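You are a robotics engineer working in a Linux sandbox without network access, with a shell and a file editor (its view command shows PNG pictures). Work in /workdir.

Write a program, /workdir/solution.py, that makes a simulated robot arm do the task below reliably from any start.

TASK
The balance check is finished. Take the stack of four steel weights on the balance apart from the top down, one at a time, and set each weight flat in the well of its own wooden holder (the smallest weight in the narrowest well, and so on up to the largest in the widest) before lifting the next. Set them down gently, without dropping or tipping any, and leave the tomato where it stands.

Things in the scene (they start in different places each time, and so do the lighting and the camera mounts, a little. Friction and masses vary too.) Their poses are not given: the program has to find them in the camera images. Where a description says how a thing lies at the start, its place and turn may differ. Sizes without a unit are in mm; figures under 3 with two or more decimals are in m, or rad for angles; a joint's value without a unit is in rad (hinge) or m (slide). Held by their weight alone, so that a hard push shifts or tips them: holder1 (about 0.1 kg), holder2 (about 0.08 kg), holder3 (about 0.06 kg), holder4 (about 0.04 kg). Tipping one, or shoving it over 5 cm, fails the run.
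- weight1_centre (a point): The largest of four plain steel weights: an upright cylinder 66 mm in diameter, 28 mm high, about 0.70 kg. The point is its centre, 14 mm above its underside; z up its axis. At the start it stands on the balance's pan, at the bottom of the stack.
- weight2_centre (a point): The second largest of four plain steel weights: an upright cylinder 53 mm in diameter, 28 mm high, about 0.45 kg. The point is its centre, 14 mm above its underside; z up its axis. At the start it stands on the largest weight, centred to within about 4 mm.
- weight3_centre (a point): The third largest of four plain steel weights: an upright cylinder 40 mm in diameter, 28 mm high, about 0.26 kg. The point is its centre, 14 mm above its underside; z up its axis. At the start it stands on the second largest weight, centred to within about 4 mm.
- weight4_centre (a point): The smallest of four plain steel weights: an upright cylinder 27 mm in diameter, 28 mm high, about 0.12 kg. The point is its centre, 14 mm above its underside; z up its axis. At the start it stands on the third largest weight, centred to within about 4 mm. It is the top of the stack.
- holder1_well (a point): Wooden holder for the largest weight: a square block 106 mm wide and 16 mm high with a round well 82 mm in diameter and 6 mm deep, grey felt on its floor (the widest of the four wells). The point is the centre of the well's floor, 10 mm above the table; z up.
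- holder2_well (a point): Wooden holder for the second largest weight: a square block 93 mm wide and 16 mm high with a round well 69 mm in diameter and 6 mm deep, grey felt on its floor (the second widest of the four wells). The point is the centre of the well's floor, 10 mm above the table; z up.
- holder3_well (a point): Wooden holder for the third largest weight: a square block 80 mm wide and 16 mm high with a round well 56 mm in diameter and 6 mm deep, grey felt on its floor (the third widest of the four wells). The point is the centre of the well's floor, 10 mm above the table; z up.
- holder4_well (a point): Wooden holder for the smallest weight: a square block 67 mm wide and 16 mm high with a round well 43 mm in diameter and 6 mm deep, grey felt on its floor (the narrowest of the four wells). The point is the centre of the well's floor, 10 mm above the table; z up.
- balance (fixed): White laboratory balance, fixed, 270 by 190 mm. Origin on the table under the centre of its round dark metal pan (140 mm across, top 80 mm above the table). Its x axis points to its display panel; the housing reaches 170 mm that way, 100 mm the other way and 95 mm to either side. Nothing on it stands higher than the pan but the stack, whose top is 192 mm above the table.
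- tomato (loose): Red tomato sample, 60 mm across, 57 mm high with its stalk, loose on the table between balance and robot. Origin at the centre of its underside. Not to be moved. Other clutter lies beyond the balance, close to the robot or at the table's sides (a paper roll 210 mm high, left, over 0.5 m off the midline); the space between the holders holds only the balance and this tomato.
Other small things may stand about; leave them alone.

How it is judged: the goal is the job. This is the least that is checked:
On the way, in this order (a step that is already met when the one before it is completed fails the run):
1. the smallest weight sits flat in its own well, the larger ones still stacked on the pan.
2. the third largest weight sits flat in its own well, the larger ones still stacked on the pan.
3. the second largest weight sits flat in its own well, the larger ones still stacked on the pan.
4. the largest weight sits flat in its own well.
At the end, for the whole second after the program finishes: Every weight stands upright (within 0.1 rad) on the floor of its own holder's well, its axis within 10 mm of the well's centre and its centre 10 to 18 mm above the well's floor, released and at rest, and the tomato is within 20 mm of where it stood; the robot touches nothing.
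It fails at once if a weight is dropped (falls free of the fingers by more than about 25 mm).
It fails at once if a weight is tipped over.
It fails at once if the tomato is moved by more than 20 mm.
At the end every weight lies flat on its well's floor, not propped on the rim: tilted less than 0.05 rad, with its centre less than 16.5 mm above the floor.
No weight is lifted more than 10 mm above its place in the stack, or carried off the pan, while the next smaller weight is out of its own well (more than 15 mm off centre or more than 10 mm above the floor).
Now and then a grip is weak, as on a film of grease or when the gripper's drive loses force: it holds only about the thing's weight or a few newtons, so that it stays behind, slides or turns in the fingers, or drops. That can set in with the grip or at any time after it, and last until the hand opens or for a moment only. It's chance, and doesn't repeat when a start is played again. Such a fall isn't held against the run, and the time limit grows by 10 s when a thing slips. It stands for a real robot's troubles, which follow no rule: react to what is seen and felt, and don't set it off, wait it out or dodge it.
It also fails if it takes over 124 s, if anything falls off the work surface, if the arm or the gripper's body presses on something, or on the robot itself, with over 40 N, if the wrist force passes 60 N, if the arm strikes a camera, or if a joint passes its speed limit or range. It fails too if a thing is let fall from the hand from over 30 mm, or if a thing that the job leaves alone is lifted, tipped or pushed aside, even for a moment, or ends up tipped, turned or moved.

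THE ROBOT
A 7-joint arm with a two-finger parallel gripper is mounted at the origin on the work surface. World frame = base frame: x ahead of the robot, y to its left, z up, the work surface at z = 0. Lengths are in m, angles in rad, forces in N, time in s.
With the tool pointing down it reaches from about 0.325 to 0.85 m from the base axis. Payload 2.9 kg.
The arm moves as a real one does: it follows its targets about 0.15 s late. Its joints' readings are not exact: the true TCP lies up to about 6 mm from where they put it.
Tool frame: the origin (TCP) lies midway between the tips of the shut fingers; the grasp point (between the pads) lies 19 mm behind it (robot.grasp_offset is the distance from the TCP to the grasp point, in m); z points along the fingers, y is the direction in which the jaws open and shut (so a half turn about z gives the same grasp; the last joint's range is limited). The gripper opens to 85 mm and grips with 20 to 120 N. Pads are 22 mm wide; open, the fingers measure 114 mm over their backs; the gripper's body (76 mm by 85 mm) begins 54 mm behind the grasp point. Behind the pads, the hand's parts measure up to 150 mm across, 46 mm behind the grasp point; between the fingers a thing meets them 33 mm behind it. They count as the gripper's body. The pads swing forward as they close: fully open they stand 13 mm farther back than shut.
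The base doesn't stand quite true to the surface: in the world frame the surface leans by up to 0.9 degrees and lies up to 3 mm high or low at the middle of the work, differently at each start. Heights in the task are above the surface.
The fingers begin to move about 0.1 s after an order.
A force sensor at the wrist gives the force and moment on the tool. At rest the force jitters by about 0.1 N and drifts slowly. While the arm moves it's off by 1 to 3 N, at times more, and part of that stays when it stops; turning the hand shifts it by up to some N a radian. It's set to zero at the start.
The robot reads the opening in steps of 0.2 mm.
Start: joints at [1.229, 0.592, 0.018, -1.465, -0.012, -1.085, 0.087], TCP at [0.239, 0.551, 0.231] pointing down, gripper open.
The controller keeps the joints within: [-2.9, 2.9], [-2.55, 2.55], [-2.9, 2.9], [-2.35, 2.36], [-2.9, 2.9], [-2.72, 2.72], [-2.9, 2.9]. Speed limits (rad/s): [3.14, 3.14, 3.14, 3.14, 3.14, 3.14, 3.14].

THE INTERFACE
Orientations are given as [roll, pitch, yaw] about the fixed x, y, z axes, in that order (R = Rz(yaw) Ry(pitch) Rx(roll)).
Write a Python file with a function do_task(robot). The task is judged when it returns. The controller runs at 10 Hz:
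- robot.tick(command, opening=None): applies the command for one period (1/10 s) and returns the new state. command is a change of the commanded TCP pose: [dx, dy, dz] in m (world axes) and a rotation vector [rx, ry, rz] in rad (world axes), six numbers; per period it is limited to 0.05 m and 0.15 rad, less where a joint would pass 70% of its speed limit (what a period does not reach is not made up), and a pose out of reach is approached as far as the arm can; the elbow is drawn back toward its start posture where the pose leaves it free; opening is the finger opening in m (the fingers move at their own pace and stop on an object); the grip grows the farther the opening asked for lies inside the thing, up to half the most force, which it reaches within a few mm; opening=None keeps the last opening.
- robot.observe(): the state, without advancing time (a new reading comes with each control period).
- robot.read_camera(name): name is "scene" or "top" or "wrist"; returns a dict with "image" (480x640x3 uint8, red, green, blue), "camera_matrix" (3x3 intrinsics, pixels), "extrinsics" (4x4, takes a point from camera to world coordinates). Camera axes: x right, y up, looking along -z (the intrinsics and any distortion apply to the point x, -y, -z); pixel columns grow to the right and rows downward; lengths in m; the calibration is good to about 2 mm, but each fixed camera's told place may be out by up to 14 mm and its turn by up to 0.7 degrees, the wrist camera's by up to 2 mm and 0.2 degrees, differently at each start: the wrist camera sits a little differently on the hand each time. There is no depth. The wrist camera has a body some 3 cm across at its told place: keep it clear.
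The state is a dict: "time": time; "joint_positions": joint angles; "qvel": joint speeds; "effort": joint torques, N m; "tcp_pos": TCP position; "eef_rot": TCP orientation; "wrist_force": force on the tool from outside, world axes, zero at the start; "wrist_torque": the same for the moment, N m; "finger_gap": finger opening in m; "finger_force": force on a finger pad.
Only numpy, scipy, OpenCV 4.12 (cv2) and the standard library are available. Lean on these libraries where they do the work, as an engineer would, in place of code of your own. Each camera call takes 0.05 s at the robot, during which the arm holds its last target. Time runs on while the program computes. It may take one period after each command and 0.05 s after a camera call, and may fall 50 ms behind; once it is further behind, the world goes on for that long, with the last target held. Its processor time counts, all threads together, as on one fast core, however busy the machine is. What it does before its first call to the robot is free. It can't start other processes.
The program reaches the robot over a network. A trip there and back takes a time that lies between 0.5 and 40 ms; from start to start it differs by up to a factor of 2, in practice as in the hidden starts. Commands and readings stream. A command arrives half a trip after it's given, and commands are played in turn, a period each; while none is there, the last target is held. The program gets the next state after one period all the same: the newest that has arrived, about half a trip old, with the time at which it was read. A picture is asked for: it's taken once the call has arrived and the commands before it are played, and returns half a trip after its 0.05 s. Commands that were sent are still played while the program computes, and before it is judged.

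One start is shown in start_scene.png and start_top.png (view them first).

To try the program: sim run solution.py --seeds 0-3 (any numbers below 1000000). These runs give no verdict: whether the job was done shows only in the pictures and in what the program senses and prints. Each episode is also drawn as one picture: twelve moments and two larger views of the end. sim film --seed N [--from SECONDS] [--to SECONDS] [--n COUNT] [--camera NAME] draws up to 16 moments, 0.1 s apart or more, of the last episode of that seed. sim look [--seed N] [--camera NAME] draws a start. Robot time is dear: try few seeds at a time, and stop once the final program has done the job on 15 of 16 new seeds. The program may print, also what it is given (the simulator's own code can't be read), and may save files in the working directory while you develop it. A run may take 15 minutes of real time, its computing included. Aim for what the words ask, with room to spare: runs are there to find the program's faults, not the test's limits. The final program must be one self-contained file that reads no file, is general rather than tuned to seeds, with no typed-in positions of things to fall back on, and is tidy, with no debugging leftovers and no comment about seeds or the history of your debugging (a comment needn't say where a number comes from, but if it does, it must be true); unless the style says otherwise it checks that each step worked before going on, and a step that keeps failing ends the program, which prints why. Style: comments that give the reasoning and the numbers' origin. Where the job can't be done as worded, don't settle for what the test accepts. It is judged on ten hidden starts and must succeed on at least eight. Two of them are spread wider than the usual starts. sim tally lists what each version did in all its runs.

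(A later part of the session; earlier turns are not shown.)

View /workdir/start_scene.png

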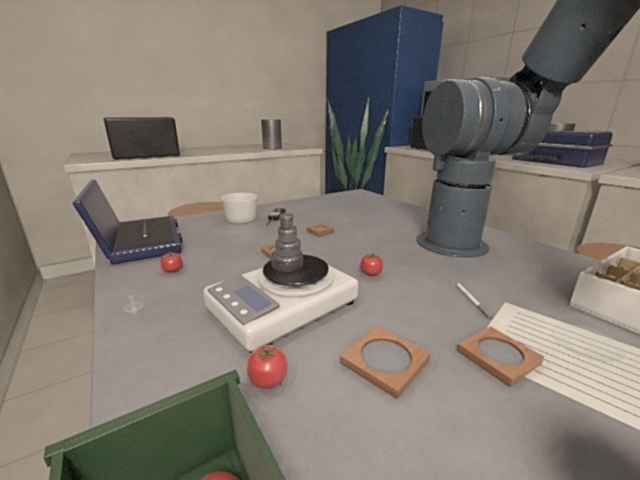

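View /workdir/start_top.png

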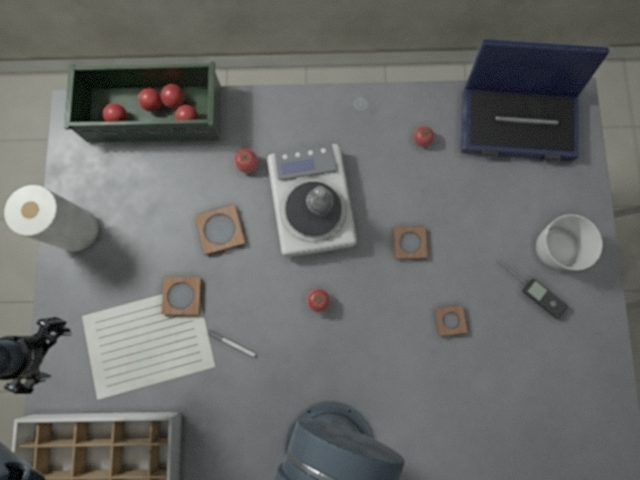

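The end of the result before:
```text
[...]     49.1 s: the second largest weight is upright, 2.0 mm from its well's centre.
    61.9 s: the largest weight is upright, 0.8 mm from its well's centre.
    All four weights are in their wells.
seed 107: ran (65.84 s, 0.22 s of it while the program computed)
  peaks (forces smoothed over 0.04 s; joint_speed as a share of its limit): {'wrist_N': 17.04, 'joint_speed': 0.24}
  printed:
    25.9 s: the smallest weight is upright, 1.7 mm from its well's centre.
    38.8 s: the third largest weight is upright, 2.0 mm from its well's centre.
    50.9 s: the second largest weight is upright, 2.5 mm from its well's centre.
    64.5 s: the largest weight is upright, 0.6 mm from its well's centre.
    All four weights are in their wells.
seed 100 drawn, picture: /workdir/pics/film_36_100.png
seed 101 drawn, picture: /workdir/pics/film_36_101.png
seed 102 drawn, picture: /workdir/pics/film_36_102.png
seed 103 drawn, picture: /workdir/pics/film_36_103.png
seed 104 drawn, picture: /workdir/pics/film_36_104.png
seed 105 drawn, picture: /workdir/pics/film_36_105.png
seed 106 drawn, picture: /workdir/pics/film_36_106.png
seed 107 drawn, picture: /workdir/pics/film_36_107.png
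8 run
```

```bash
cd /workdir; sed -i '/^LOAD = /d' solution.py; python3 - <<'E'
import re,collections,cv2,numpy as np
s=open('solution.py').read()
n=re.findall(r'def (\w+)',s)+re.findall(r'\b[A-Z_]{3,}\b',s)
print([k for k,c in collections.Counter(re.findall(r'def (\w+)',s)).items() if c>1],[k for k in set(n) if len(re.findall(r'\b'+k+r'\b',s))<2])
im=[cv2.resize(cv2.imread(f'pics/film_36_{i}.png')[675:],None,fx=.8,fy=.8) for i in range(100,108)]
cv2.imwrite('m.png',np.vstack([np.hstack(im[i:i+2]) for i in range(0,8,2)]))
E
sed -n '105,/^class Arm/p' solution.py; sed -n '/def unwind/,$p' solution.py
```

View /workdir/m.png

```text
['__init__', 'merit'] ['do_task', 'BORDER_REPLICATE', 'CC_STAT_AREA', 'INTER_LINEAR']


def directions(count):
    """Unit vectors evenly spread around the circle."""
    a = np.linspace(0, 2 * np.pi, count, endpoint=False)
    return np.c_[np.cos(a), np.sin(a)]


def square_outline(count, extent=1.0):
    """Points on the four sides of the square of half-width 1, and their normals."""
    side = np.c_[np.ones(count), np.linspace(-extent, extent, count)]
    return (np.vstack([turn(side, k * np.pi / 2) for k in range(4)]),
            np.repeat(directions(4), count, axis=0))


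def distance(a, b):
    """Horizontal distance."""
    return np.linalg.norm(np.asarray(a)[..., :2] - np.asarray(b)[..., :2], axis=-1)


def pointing_down(yaw, lean=0.0):
    """The hand's orientation; leaning back brings its camera to the upper side."""
    return Rotation.from_euler("xyz", [np.pi, -lean, yaw])


def wrap(angle):
    return (angle + np.pi) % (2 * np.pi) - np.pi


def azimuth(point):
    return np.arctan2(point[1], point[0])


def within_reach(point):
    """Ahead of the robot, in the stated ring, and short of the paper roll."""
    return (REACH[0] < distance(point, np.zeros(2)) < REACH[1] - 0.03
            and point[0] > 0.1 and -0.6 < point[1] < ROLL_Y)


def tip_setback(opening):
    """How far the fingertips stand behind the TCP at this opening.

    The pads are taken to swing on a 57 mm link, the usual size for such a gripper;
    the 6 mm offset makes the arc meet the stated 13 mm at full opening.
    """
    link, offset = 0.057, 0.006
    return np.sqrt(link**2 - offset**2) - np.sqrt(link**2 - (opening / 2 - offset)**2)


# ---------------------------------------------------------------- vision

class View:
    """One picture with its calibration."""

    def __init__(self, shot):
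        self.rgb = shot["image"]
        self.grey = cv2.cvtColor(self.rgb, cv2.COLOR_RGB2GRAY).astype(np.float32)
        self.focal = np.diag(shot["camera_matrix"])[:2]
        self.centre = shot["camera_matrix"][:2, 2]
        self.axes = shot["extrinsics"][:3, :3] * [1, -1, -1]
        self.eye = shot["extrinsics"][:3, 3]

    def project(self, points):
        q = (points - self.eye) @ self.axes
        return q[..., :2] / q[..., 2:] * self.focal + self.centre

    def on_plane(self, pixels, z):
        """Where the pixels' rays meet the level plane at height z."""
        rays = at_height((pixels - self.centre) / self.focal, 1.0) @ self.axes.T
        return self.eye[:2] + rays[..., :2] * (z - self.eye[2]) / rays[..., 2:]

    def along_ray(self, point, z):
        """The point at height z that looks the same as the given one."""
        return at_height(self.on_plane(self.project(point), z), z)

    def sample(self, image, points):
        """The image's values at a 2-D array of world points."""
        return cv2.remap(image, self.project(points).astype(np.float32), None,
                         cv2.INTER_LINEAR, borderMode=cv2.BORDER_REPLICATE)

    def plan(self, image, centre, half, step):
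        """Resample on a level grid, where circles are round and true to size."""
        x, y = (np.arange(-h, h, step) for h in np.broadcast_to(half, 2))
        grid = centre + at_height(np.stack(np.meshgrid(x, y, indexing="ij"), -1), 0.0)
        return self.sample(image, grid), grid

    def edges(self, image, points, normals, reach, sign):
        """Pixels of the steepest rise (sign 1), fall (-1) or either (0) along normals."""
        offsets = np.arange(-reach, reach, 0.0001)
        lines = points[:, None] + offsets[:, None] * at_height(normals, 0.0)[:, None]
        slope = gaussian_filter1d(self.sample(image, lines), 4, order=1, axis=1)
        best = (slope * sign if sign else np.abs(slope)).argmax(axis=1)
        return self.project(lines[np.arange(len(lines)), best])

    @cached_property
    def field(self):
        return np.dstack(edge_field(self.grey))

    def alignment(self, points, along):
        """1 where an edge runs along the given world direction, -1 across it, 0 if none.

        points holds one row per placing of a model, along one direction per column.
        """
        middle = points.mean(axis=0)
        right, down = (self.project(middle + 0.001 * along) - self.project(middle)).T
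        angle = 2 * np.arctan2(right, down) + np.pi
        cos, sin = self.sample(self.field, points).transpose(2, 0, 1)
        return cos * np.cos(angle) + sin * np.sin(angle)

    def warmth(self):
        """Excess of red, whatever the brightness: 0 on grey, 0.1 to 0.3 on wood
        (the less the more it glares), and still more on a tomato."""
        red, green, blue = cv2.split(self.rgb.astype(np.float32))
        rest = (green + blue) / 2
        return (red - rest) / (red + rest + 10)


def polar_grid(radius, step):
    """Radius and angle of each cell of a square filter kernel."""
    n = int(radius / step) + 1
    x, y = np.mgrid[-n:n + 1, -n:n + 1] * step
    return np.hypot(x, y), np.arctan2(y, x)


def best_of(poses):
    return max(filter(None, poses), key=lambda pose: pose.score, default=None)


def peak(score):
    return np.unravel_index(score.argmax(), score.shape)


def robust_fit(residuals, start):
    """Fit a model to edge points; also give the share of them within 0.8 mm of it.

    The loss scale, 0.4 mm, is about a wrist camera pixel at the working distance.
    Solving for the change keeps the solver's first steps to a few millimetres.
    """
    fit = least_squares(lambda change: residuals(start + change) / 0.0004, np.zeros(len(start)),
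                        loss="cauchy", x_scale=0.002, ftol=1e-4, max_nfev=30)
    return start + fit.x, np.mean(np.abs(fit.fun) < 2)


def holder_score(warmth, k, step):
    """Normalised correlation of a plan with holder k's top, averaged over all turns."""
    half = HOLDER_HALF[k]
    r, _ = polar_grid(1.5 * half, step)
    inside = 1 - np.arccos(half / np.maximum(r, half)) * 4 / np.pi  # circle's share in the square
    wood = (r > WELL_RADIUS[k]) * np.maximum(inside, 0)
    window = (r < 1.5 * half) / np.sum(r < 1.5 * half)
    wood -= np.sum(wood * window)
    wood /= np.sqrt(np.sum(wood**2 * window))
    variance = cv2.filter2D(warmth**2, -1, window) - cv2.filter2D(warmth, -1, window)**2
    # The added variance keeps faint patterns on the bare table from scoring.
    return cv2.filter2D(warmth, -1, wood * window) / np.sqrt(variance + 0.02**2)


def table_plan(view, image, z, step):
    """Plan of all that lies ahead of the robot within its reach."""
    return view.plan(image, np.array([0.5, 0.0, z]), (0.4, 0.65), step)


def spot_holders(top):
    """Rough well centres, smallest first, or None."""
    step = 0.002
    warmth, grid = table_plan(top, np.minimum(top.warmth(), 0.25), HOLDER_HEIGHT, step)
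    scores = np.array([holder_score(warmth, k, step) for k in range(4)])
    best = scores.max(axis=0)
    places, table = [], []
    for _ in range(6):  # two spare candidates, in case clutter looks like a holder
        place = grid[peak(best)]
        near = distance(grid, place) < 0.05
        places.append(at_height(place, FLOOR_HEIGHT))
        table.append(scores[:, near].max(axis=1))
        best[near], scores[:, near] = -1, -1
    table = np.transpose(table)
    sizes, chosen = linear_sum_assignment(table, maximize=True)
    # In the pictures tried, the right size scored over 0.7 and a wrong one about 0.55.
    return [places[i] for i in chosen] if table[sizes, chosen].min() > 0.5 else None


def spot_pan(grey, grid, step):
    """The place in a plan with a dark-to-white step all around the pan's circle."""
    grey = cv2.GaussianBlur(grey, (0, 0), 1.5)

    def shifted(offset):
        return np.roll(grey, -np.rint(offset / step).astype(int), (0, 1))

    # tanh caps each direction's vote, so that a few strong edges cannot outvote a circle.
    votes = [np.tanh((shifted(d * (PAN_RADIUS + 0.007)) - shifted(d * (PAN_RADIUS - 0.007))) / 50)
             for d in directions(32)]
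    return grid[peak(sum(votes))]


def spot_balance(top):
    """Rough pan centre, and the turn at which the housing's white outline fits best."""
    pan = spot_pan(*table_plan(top, top.grey, PAN_HEIGHT, 0.002), 0.002)
    outline, normals = square_outline(20, 0.9)

    def contrast(angle):
        edge = outline * HOUSING_HALF + [HOUSING_SHIFT, 0]
        rows = pan[:2] + turn([edge - 0.008 * normals, edge + 0.010 * normals], angle)
        inside, outside = top.sample(top.grey, at_height(rows, HOUSING_HEIGHT))
        return np.mean(inside - outside)

    return pan, max(np.radians(np.arange(-180, 180, 2)), key=contrast)


def spot_tomatoes(top):
    """Centres of the red blobs; a tomato covers some 400 pixels."""
    red, green, blue = cv2.split(top.rgb.astype(np.float32))
    # Wood is reddish too, but its green lies about midway between its red and blue.
    mask = red - 2 * green + blue > 0.17 * (red + green + blue + 30)
    _, _, stats, centres = cv2.connectedComponentsWithStats(mask.astype(np.uint8))
    return top.on_plane(centres[1:][stats[1:, cv2.CC_STAT_AREA] > 100], TOMATO_RADIUS)


def spot_changes(before, after):
    """Pixels of the clearest small differences between two top pictures."""
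    change = cv2.GaussianBlur(after.grey - before.grey, (0, 0), 1)
    change -= cv2.GaussianBlur(change, (0, 0), 15)  # drops exposure and soft shadows
    change = cv2.GaussianBlur(np.abs(change), (0, 0), 4)  # a weight is 11 to 27 pixels wide
    floor = 3 * np.median(change)
    peaks = np.argwhere((change == cv2.dilate(change, np.ones((25, 25)))) & (change > floor))
    return sorted(peaks[:, ::-1], key=lambda p: -change[p[1], p[0]])


def measure_pan(view, guess):
    """Centre of the pan's top, its height following from its known size; or None."""
    pan = spot_pan(*view.plan(view.grey, guess, 0.13, 0.002), 0.002)
    normals = directions(120)
    for reach in (0.008, 0.002):
        pixels = view.edges(view.grey, pan + at_height(normals * PAN_RADIUS, 0.0),
                            normals, reach, 1)
        pan, share = robust_fit(
            lambda p: distance(view.on_plane(pixels, p[2]), p) - PAN_RADIUS, pan)
    return pan if share > 0.5 and abs(pan[2] - PAN_HEIGHT) < 0.018 else None


def measure_holder(view, k, guess):
    """Centre of the well's floor and the block's turn, or None.

    The whole outline of the wood is fitted. Seen at a slant, its outside is the union
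    of the block's top and bottom, and its hole is the overlap of the well's mouth and
    floor. A fifth unknown, how far the colour bleeds past all edges, keeps that
    bleeding from being read as size and hence as height.
    """
    step = 0.001
    warmth = view.warmth()
    capped = np.minimum(warmth, 0.25)  # so that a tomato nearby does not outshine the wood
    plan, grid = view.plan(capped, guess + WELL_DEPTH * UP, 0.12, step)
    score = holder_score(plan, k, step) - (distance(grid, guess) > 0.05)
    mouth = grid[peak(score)]
    square, sides = square_outline(20, 0.85)
    square, radial = square * HOLDER_HALF[k], directions(60)
    angles = np.radians(np.arange(0, 90, 2))
    inside = mouth + at_height([turn(0.95 * square, a) for a in angles], 0.0)
    cover = gaussian_filter1d(view.sample(capped, inside).mean(axis=1), 2, mode="wrap")
    pose = np.r_[mouth - WELL_DEPTH * UP, angles[cover.argmax()], 0.0]

    def residuals(p):
        block = [np.abs(turn(view.on_plane(outer, p[2] + dz) - p[:2], -p[3])).max(axis=1)
                 for dz in (-FLOOR_HEIGHT, WELL_DEPTH)]
        hole = [distance(view.on_plane(inner, p[2] + dz), p) for dz in (0, WELL_DEPTH)]
        return np.r_[np.minimum(*block) - HOLDER_HALF[k], WELL_RADIUS[k] - np.maximum(*hole)] - p[4]

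    for reach in (0.007, 0.002):
        mouth = pose[:3] + WELL_DEPTH * UP
        outer = view.edges(warmth, mouth + at_height(turn(square, pose[3]), 0.0),
                           turn(sides, pose[3]), reach, -1)
        inner = view.edges(warmth, mouth + at_height(radial * WELL_RADIUS[k], 0.0),
                           radial, reach, 1)
        pose, share = robust_fit(residuals, pose)
    # The table's lean and the arm's error explain up to about 16 mm of height; a holder
    # of another size would seem some 30 mm too high or low.
    found = score.max() > 0.4 and share > 0.4  # a weight may hide much of the well's edge
    return pose[:4] if found and abs(pose[2] - FLOOR_HEIGHT) < 0.020 else None


def edge_field(grey):
    """Cosine and sine of twice the gradient's angle, fading out where the image is flat.

    Doubling the angle drops the gradient's sign: shiny steel may be lighter or darker
    than what lies behind it.
    """
    down, right = np.gradient(cv2.GaussianBlur(grey, (0, 0), 1))
    power = down**2 + right**2 + 4  # slopes under 2 grey levels a pixel count as noise
    return (down**2 - right**2) / power, 2 * down * right / power


def ring_support(view, centre, ring):
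    """How well edges run along a level ring: 1 at best, near 0 on plain or streaky ground.

    Neighbouring radii count too, as a thin line has its slopes on either side.
    """
    radial = directions(len(ring))
    rings = ring + np.linspace(-0.0006, 0.0006, 7)[:, None, None] * radial
    along = at_height(turn(radial, np.pi / 2), 0.0)
    return view.alignment(centre + at_height(rings, 0.0), along).mean(axis=1).max()


def fit_face(view, k, start, tilted):
    """Fit the rim and the disc of weight k; their size gives the height. A tilted face
    looks oval, which takes two more unknowns. Gives the centre and each ring's support."""
    radii = np.repeat([RIM_RADIUS[k], DISC_RADIUS[k]], 72)
    normals = np.tile(directions(72), (2, 1))
    doubled = np.tile(directions(36), (4, 1))  # the normals at twice their angle

    def shape(p):
        return radii * (1 + doubled @ p[3:] - np.hypot(*p[3:])) if tilted else radii

    face = np.r_[start, 0.0, 0.0] if tilted else start
    for reach in (0.003, 0.002, 0.0012) if tilted else (0.002, 0.0012):
        pixels = view.edges(view.grey, face[:3] + at_height(normals * shape(face)[:, None], 0.0),
                            normals, reach, 0)
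        face, _ = robust_fit(lambda p: distance(view.on_plane(pixels, p[2]), p) - shape(p), face)
    rings = np.split(normals * shape(face)[:, None], 2)
    return face[:3], *(ring_support(view, face[:3], ring) for ring in rings)


def measure_weight(view, k, guess, span, tilted=False):
    """Pose of weight k if its upper face lies within span of the guess, else None.

    A filter finds places where edges run along the top's two circles. The band and the
    weights below make near misses, so the three best are fitted and compared.
    """
    step = 0.0005
    grey, grid = view.plan(view.grey, guess, span + DIAMETER[k] / 2, step)
    cos, sin = edge_field(grey)
    r, angle = polar_grid(RIM_RADIUS[k] + 0.002, step)
    blur = 0.0012 if tilted else step
    kernel = sum(np.exp(-0.5 * ((r - radius) / blur)**2) / radius
                 for radius in (RIM_RADIUS[k], DISC_RADIUS[k]))
    score = (cv2.filter2D(cos, -1, kernel * np.cos(2 * angle))
             + cv2.filter2D(sin, -1, kernel * np.sin(2 * angle)))
    score[distance(grid, guess) > span] = -np.inf
    poses = []
    for _ in range(3):
        start = grid[peak(score)]
        score[distance(grid, start) < 0.002] = -np.inf
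        top, rim, disc = fit_face(view, k, start, tilted)
        if abs(top[2] - guess[2]) > (0.025 if tilted else 0.012):
            continue
        if tilted:  # an oval's size tells its height too poorly
            top = view.along_ray(top, guess[2])
        # In the pictures tried, true rims scored over 0.5 and true discs over 0.4, while
        # a plain underside scored up to 0.2 for a disc. A lone rim must be a clear one.
        if rim > 0.45 and disc > 0.3:
            poses.append(Pose(top, UPRIGHT, (rim + disc) / 2))
        elif rim > 0.6 and disc < 0.25:
            poses.append(Pose(top, UPSIDE_DOWN, 0.6 * rim))
        if poses and poses[-1].score > CERTAIN:
            break
    return best_of(poses)


def measure_lying_weight(view, k, guess, span):
    """Pose of weight k if it lies on its side within span of the guess, else None.

    Its two flanks and the streaks of light between them run along the axis; its two
    ends and the dark band run around it. The band tells the top end from the bottom.
    """
    radius = DIAMETER[k] / 2
    arc = np.linspace(-1.2, 1.2, 10)[:, None]
    length = np.linspace(-0.012, 0.012, 10)[:, None]

    def scores(centres, bearing):
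        axis = np.array([np.cos(bearing), np.sin(bearing), 0])
        side = np.cross(axis, view.eye - centres.mean(axis=0))
        side /= np.linalg.norm(side)
        front = np.cross(side, axis)
        hoop = radius * (np.cos(arc) * front + np.sin(arc) * side)
        points = [length * axis + radius * side, length * axis - radius * side,
                  hoop - BAND_HEIGHT * axis, hoop + BAND_HEIGHT * axis,
                  hoop + (HEIGHT / 2 - 0.0007) * axis, hoop - (HEIGHT / 2 - 0.0007) * axis]
        along = [np.tile(axis, (30, 1))] + 3 * [np.cross(axis, hoop) / radius]
        edges = view.alignment(centres[:, None] + np.vstack(points), np.vstack(along))
        plain, band = (view.sample(view.grey, centres[:, None] + p) for p in points[2:4])
        return edges.mean(axis=1) + 0.2 * np.mean((plain - band) / (plain + band + 10), axis=1)

    def best(centre, half, step, bearings):
        offsets = np.mgrid[-half:half:step, -half:half:step].reshape(2, -1).T
        centres = centre + at_height(offsets, 0.0)
        table = np.array([scores(centres, bearing) for bearing in bearings])
        i, j = peak(table)
        return table[i, j], centres[j], bearings[i]

    rough = [best(guess, span, 0.0015, [b]) for b in np.radians(np.arange(-180, 180, 12))]
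    fine = [best(centre, 0.003, 0.0005, bearing + np.radians(np.arange(-10, 11, 2)))
            for _, centre, bearing in sorted(rough, key=itemgetter(0))[-8:]]
    score, centre, bearing = max(fine, key=itemgetter(0))
    # In the pictures tried, lying weights scored over 0.7 and other things under 0.5.
    return Pose(centre, ON_SIDE, score, bearing) if score > 0.6 else None


# ---------------------------------------------------------------- motion

class Arm:
    def unwind(self, point, yaw):
        """Rise clear above a point and turn to yaw, not through the last joint's stop."""
        arm = self.arm
        points = self.obstacles()
        level = points[distance(points, point) < 0.10, 2].max(initial=0.04) + 0.04
        above = at_height(point, max(level, arm.target[2]))
        if level > arm.target[2]:
            arm.move(at_height(arm.target, level), settle=False)
        start, end = wrap(np.array([arm.aim.as_euler("xyz")[2], yaw]) - azimuth(point))
        for twist in np.linspace(start, end, int(abs(end - start) / 3) + 2)[1:]:
            arm.move(above, aim=pointing_down(azimuth(point) + twist), rate=1.4, settle=False)

    def straighten(self):
        """Bring a leaning or far-turned hand back to an ordinary pose."""
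        arm = self.arm
        _, pitch, yaw = arm.aim.as_euler("xyz")
        if abs(pitch) > 0.1:
            arm.move(arm.target + 0.09 * UP, aim=pointing_down(yaw), rate=0.7)
            if np.linalg.norm(arm.position - arm.target) > 0.008:  # a joint could not keep up
                arm.resync(1)
        if abs(yaw) > np.radians(95):
            self.unwind(arm.target, 0.0)

    def transfer(self, k):
        """Bring weight k into its well, starting over from wherever a mishap leaves it."""
        holder = self.holders[k]
        if not holder.surveyed:
            self.survey_holder(k)
        pose = self.find_on_stack(k)
        set_in_middle = False
        for _ in range(ATTEMPTS):
            set_down = level = False
            try:
                if pose.lie == UPRIGHT:
                    level = self.move_upright(k, pose.point)
                    set_down = True
                elif pose.lie == ON_SIDE and self.room(pose.point - 0.004 * UP, pose.bearing,
                                                       DIAMETER[k]) < LEAST_ROOM / 2:
                    self.move_lying(k, pose)
                else:
                    self.quarter_turn(k, pose)
            except Mishap as mishap:
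                self.report(k, mishap)
            near = self.arm.position
            self.release()
            self.straighten()
            pose = self.find_again(k, pose, near)
            off = distance(pose.point, holder.well)
            self.report(k, f"is {pose.lie}, {off * 1000:.1f} mm from its well's centre")
            # The well leaves 8 mm all around. But a weight propped on the rim leans its
            # top back toward the middle, so the picture alone is no proof: the weight
            # must also have been set down level, or have come out centred twice running.
            centred = set_down and pose.lie == UPRIGHT and off < 0.005
            if centred and (level or set_in_middle):
                return
            set_in_middle = centred
        raise Failure(f"the {NAMES[k]} weight is not in its well after {ATTEMPTS} attempts")

    def report(self, k, news):
        print(f"{self.arm.state['time']:.1f} s: the {NAMES[k]} weight {news}.")


def do_task(robot):
    try:
        Job(robot).run()
    except Failure as reason:
        print(f"Stopped: {reason}.")
    else:
        print("All four weights are in their wells.")
```

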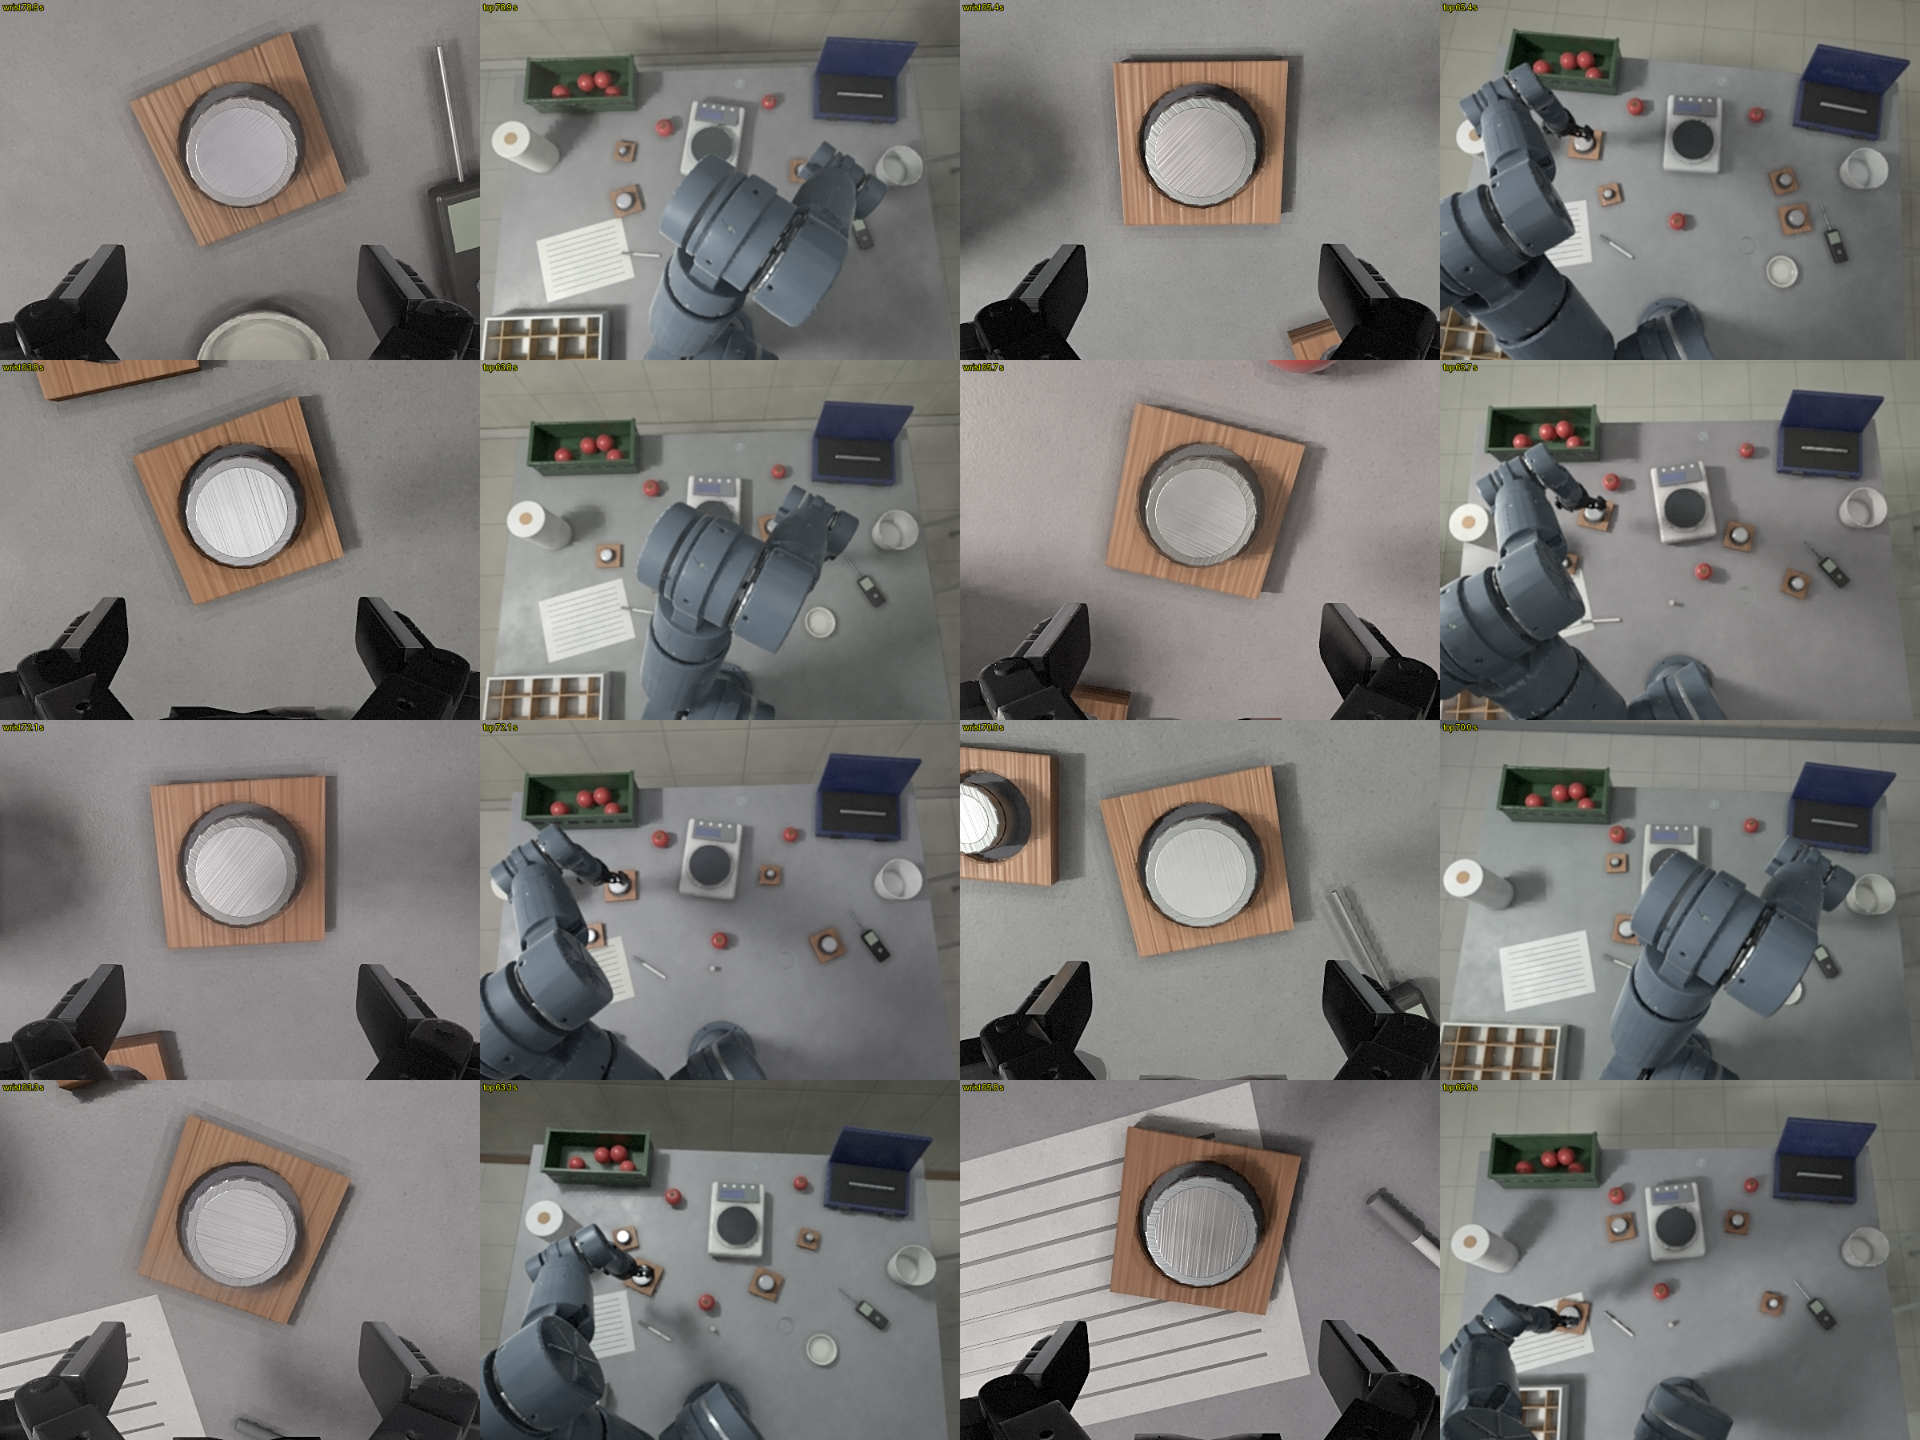

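```bash
cd /workdir; sim run solution.py --seeds 108-115 | tee out.txt; python3 - <<'E'
import re,cv2,numpy as np
im=[cv2.resize(cv2.imread(f)[675:],None,fx=.8,fy=.8) for f in re.findall(r'/workdir/pics/\S+',open('out.txt').read())]
cv2.imwrite('m.png',np.vstack([np.hstack(im[i:i+2]) for i in range(0,8,2)]))
E
sim tally | tail -8
```

View /workdir/m.png

```text
seed 108: ran (65.03 s, 0.23 s of it while the program computed)
  peaks (forces smoothed over 0.04 s; joint_speed as a share of its limit): {'wrist_N': 15.97, 'joint_speed': 0.25}
  printed:
    24.5 s: the smallest weight is upright, 2.9 mm from its well's centre.
    37.3 s: the third largest weight is upright, 0.4 mm from its well's centre.
    50.6 s: the second largest weight is upright, 2.5 mm from its well's centre.
    63.7 s: the largest weight is upright, 1.6 mm from its well's centre.
    All four weights are in their wells.
seed 109: ran (69.24 s, 0.24 s of it while the program computed)
  peaks (forces smoothed over 0.04 s; joint_speed as a share of its limit): {'wrist_N': 16.29, 'joint_speed': 0.27}
  printed:
    23.5 s: the smallest weight is upright, 2.0 mm from its well's centre.
    35.5 s: the third largest weight is upright, 1.7 mm from its well's centre.
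    40.8 s: the second largest weight was held too weakly.
    44.4 s: the second largest weight is upright, 370.0 mm from its well's centre.
    55.6 s: the second largest weight is upright, 1.4 mm from its well's centre.
    67.9 s: the largest weight is upright, 1.1 mm from its well's centre.
    All four weights are in their wells.
seed 110: ran (65.03 s, 0.23 s of it while the program computed)
  peaks (forces smoothed over 0.04 s; joint_speed as a share of its limit): {'wrist_N': 16.67, 'joint_speed': 0.3}
  printed:
    24.6 s: the smallest weight is upright, 1.5 mm from its well's centre.
    38.3 s: the third largest weight is upright, 2.1 mm from its well's centre.
    51.4 s: the second largest weight is upright, 1.0 mm from its well's centre.
    63.6 s: the largest weight is upright, 0.5 mm from its well's centre.
    All four weights are in their wells.
seed 111: ran (61.98 s, 0.23 s of it while the program computed)
  peaks (forces smoothed over 0.04 s; joint_speed as a share of its limit): {'wrist_N': 15.77, 'joint_speed': 0.26}
  printed:
    23.9 s: the smallest weight is upright, 2.7 mm from its well's centre.
    36.3 s: the third largest weight is upright, 1.4 mm from its well's centre.
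    48.5 s: the second largest weight is upright, 1.8 mm from its well's centre.
    60.6 s: the largest weight is upright, 1.0 mm from its well's centre.
    All four weights are in their wells.
seed 112: ran (70.22 s, 0.19 s of it while the program computed)
  peaks (forces smoothed over 0.04 s; joint_speed as a share of its limit): {'wrist_N': 17.14, 'joint_speed': 0.25}
  printed:
    23.5 s: the smallest weight is upright, 2.7 mm from its well's centre.
    36.2 s: the third largest weight is upright, 1.2 mm from its well's centre.
    41.5 s: the second largest weight was held too weakly.
    45.0 s: the second largest weight is upright, 363.1 mm from its well's centre.
    56.5 s: the second largest weight is upright, 1.1 mm from its well's centre.
    68.8 s: the largest weight is upright, 1.1 mm from its well's centre.
    All four weights are in their wells.
seed 113: ran (73.31 s, 0.19 s of it while the program computed)
  peaks (forces smoothed over 0.04 s; joint_speed as a share of its limit): {'wrist_N': 15.91, 'joint_speed': 0.25}
  printed:
    17.7 s: the smallest weight was held too weakly.
    21.1 s: the smallest weight is upright, 286.0 mm from its well's centre.
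    32.5 s: the smallest weight is upright, 2.3 mm from its well's centre.
    45.4 s: the third largest weight is upright, 0.5 mm from its well's centre.
    59.0 s: the second largest weight is upright, 1.3 mm from its well's centre.
    71.9 s: the largest weight is upright, 1.2 mm from its well's centre.
    All four weights are in their wells.
seed 114: ran (70.77 s, 0.21 s of it while the program computed)
  peaks (forces smoothed over 0.04 s; joint_speed as a share of its limit): {'wrist_N': 16.2, 'joint_speed': 0.25}
  printed:
    23.9 s: the smallest weight is upright, 4.8 mm from its well's centre.
    29.0 s: the third largest weight was held too weakly.
    32.5 s: the third largest weight is upright, 366.8 mm from its well's centre.
    43.8 s: the third largest weight is upright, 2.1 mm from its well's centre.
    57.0 s: the second largest weight is upright, 1.9 mm from its well's centre.
    69.4 s: the largest weight is upright, 1.7 mm from its well's centre.
    All four weights are in their wells.
seed 115: ran (72.58 s, 0.23 s of it while the program computed)
  peaks (forces smoothed over 0.04 s; joint_speed as a share of its limit): {'wrist_N': 25.48, 'joint_speed': 0.46}
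  printed:
    28.1 s: the smallest weight is upright, 1.0 mm from its well's centre.
    42.4 s: the third largest weight is upright, 2.1 mm from its well's centre.
    57.8 s: the second largest weight is upright, 1.7 mm from its well's centre.
    71.2 s: the largest weight is upright, 1.4 mm from its well's centre.
    All four weights are in their wells.
seed 108 drawn, picture: /workdir/pics/film_44_108.png
seed 109 drawn, picture: /workdir/pics/film_44_109.png
seed 110 drawn, picture: /workdir/pics/film_44_110.png
seed 111 drawn, picture: /workdir/pics/film_44_111.png
seed 112 drawn, picture: /workdir/pics/film_44_112.png
seed 113 drawn, picture: /workdir/pics/film_44_113.png
seed 114 drawn, picture: /workdir/pics/film_44_114.png
seed 115 drawn, picture: /workdir/pics/film_44_115.png
8 run
version 11, dev.py: 1 runs, on seeds 11; peak wrist force 19 N, highest fall 141 mm, largest shift of a thing to be left alone 0 mm
version 12, dev.py: 1 runs, on seeds 11; peak wrist force 17 N, highest fall 128 mm, largest shift of a thing to be left alone 0 mm
version 13, dev.py: 1 runs, on seeds 10; peak wrist force 35 N, highest fall 27 mm, largest shift of a thing to be left alone 0 mm
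version 14, dev.py: 1 runs, on seeds 12; peak wrist force 24 N, highest fall 37 mm, largest shift of a thing to be left alone 0 mm
version 15, dev.py: 1 runs, on seeds 12; peak wrist force 23 N, highest fall 22 mm, largest shift of a thing to be left alone 0 mm
version 16, dev.py: 1 runs, on seeds 13; peak wrist force 30 N, highest fall 126 mm, largest shift of a thing to be left alone 0 mm
version 17, solution.py: 8 runs, on seeds 100-107; peak wrist force 27 N, highest fall 0 mm, largest shift of a thing to be left alone 0 mm
version 18, solution.py as it stands: 8 runs, on seeds 108-115; peak wrist force 26 N, highest fall 0 mm, largest shift of a thing to be left alone 0 mm
```

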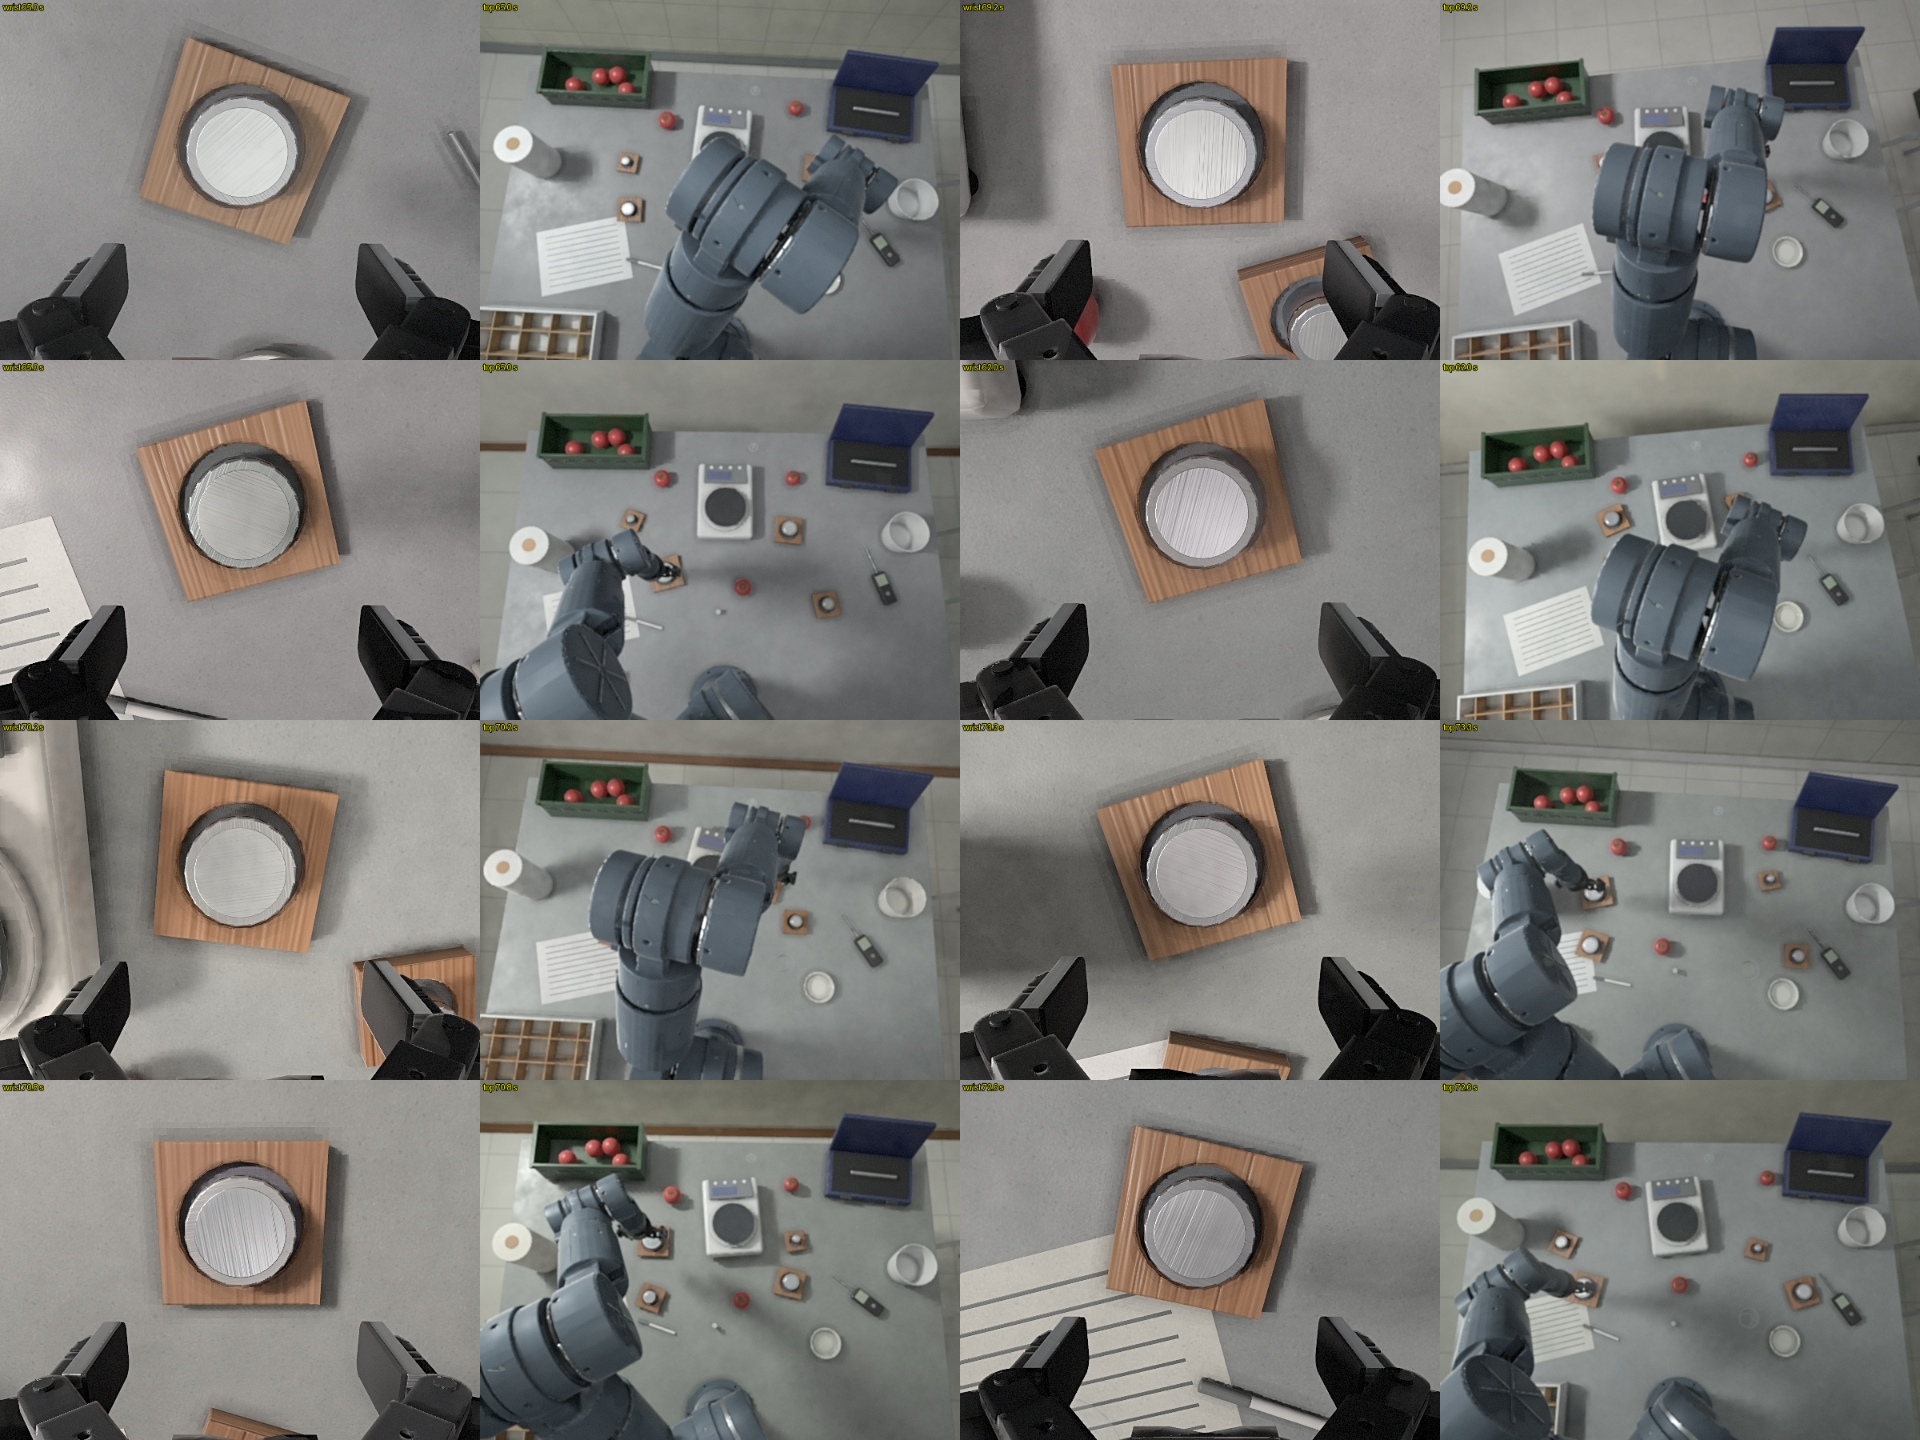

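```bash
cd /workdir; f=$(sim film --seed 114 --from 18.9 --to 23.95 --n 12 --camera wrist | grep -o '/workdir\S*'); python3 -c "
import cv2;cv2.imwrite('m.png',cv2.resize(cv2.imread('$f'),None,fx=1.6,fy=1.6,interpolation=cv2.INTER_CUBIC))"; sim tally
```

View /workdir/m.png

```text
versions 1-6: 18 runs
version 7, dev.py: 1 runs, on seeds 9; peak wrist force 28 N, highest fall 83 mm, largest shift of a thing to be left alone 0 mm
version 8, dev.py: 1 runs, on seeds 10; peak wrist force 17 N, highest fall 23 mm, largest shift of a thing to be left alone 0 mm
version 9, dev.py: 1 runs, on seeds 9; peak wrist force 22 N, highest fall 83 mm, largest shift of a thing to be left alone 0 mm
version 10, dev.py: 1 runs, on seeds 10; peak wrist force 49 N, highest fall 23 mm, largest shift of a thing to be left alone 0 mm
version 11, dev.py: 1 runs, on seeds 11; peak wrist force 19 N, highest fall 141 mm, largest shift of a thing to be left alone 0 mm
version 12, dev.py: 1 runs, on seeds 11; peak wrist force 17 N, highest fall 128 mm, largest shift of a thing to be left alone 0 mm
version 13, dev.py: 1 runs, on seeds 10; peak wrist force 35 N, highest fall 27 mm, largest shift of a thing to be left alone 0 mm
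version 14, dev.py: 1 runs, on seeds 12; peak wrist force 24 N, highest fall 37 mm, largest shift of a thing to be left alone 0 mm
version 15, dev.py: 1 runs, on seeds 12; peak wrist force 23 N, highest fall 22 mm, largest shift of a thing to be left alone 0 mm
version 16, dev.py: 1 runs, on seeds 13; peak wrist force 30 N, highest fall 126 mm, largest shift of a thing to be left alone 0 mm
version 17, solution.py: 8 runs, on seeds 100-107; peak wrist force 27 N, highest fall 0 mm, largest shift of a thing to be left alone 0 mm
version 18, solution.py as it stands: 8 runs, on seeds 108-115; peak wrist force 26 N, highest fall 0 mm, largest shift of a thing to be left alone 0 mm
```

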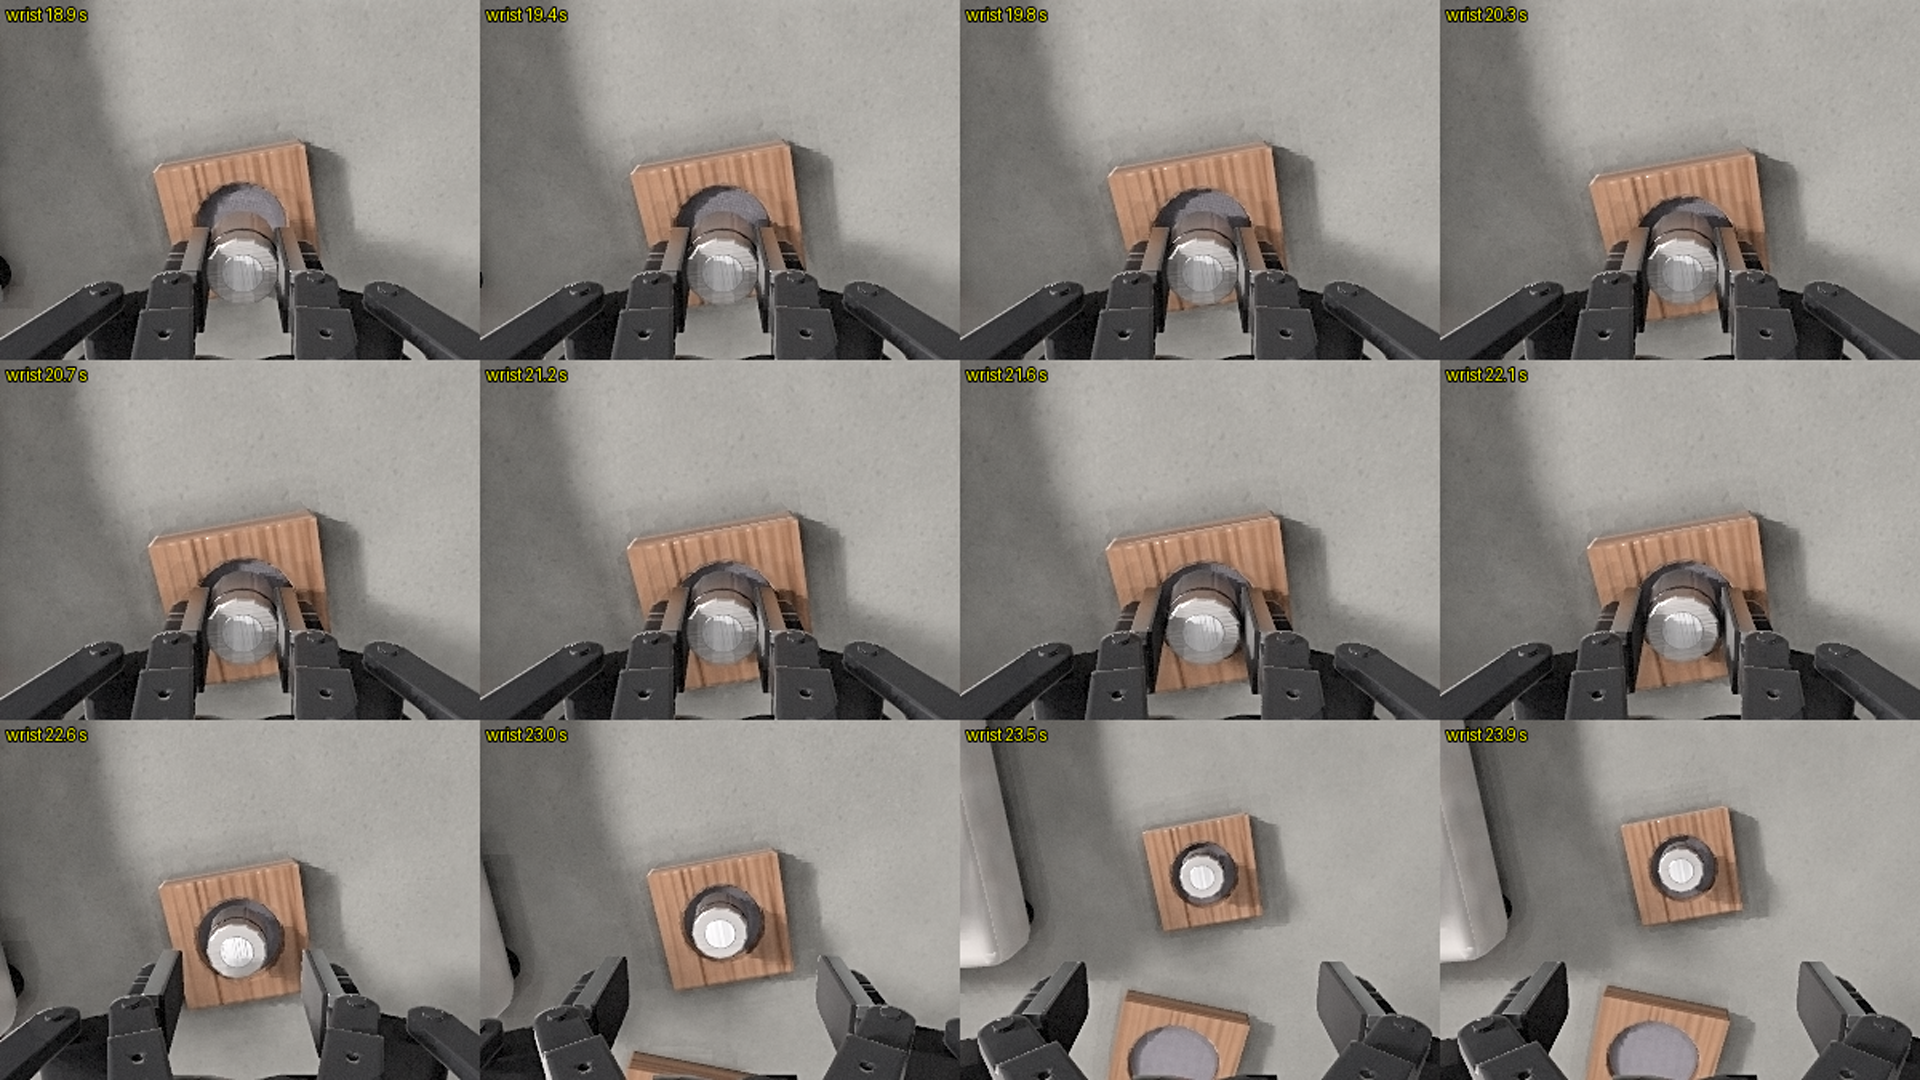

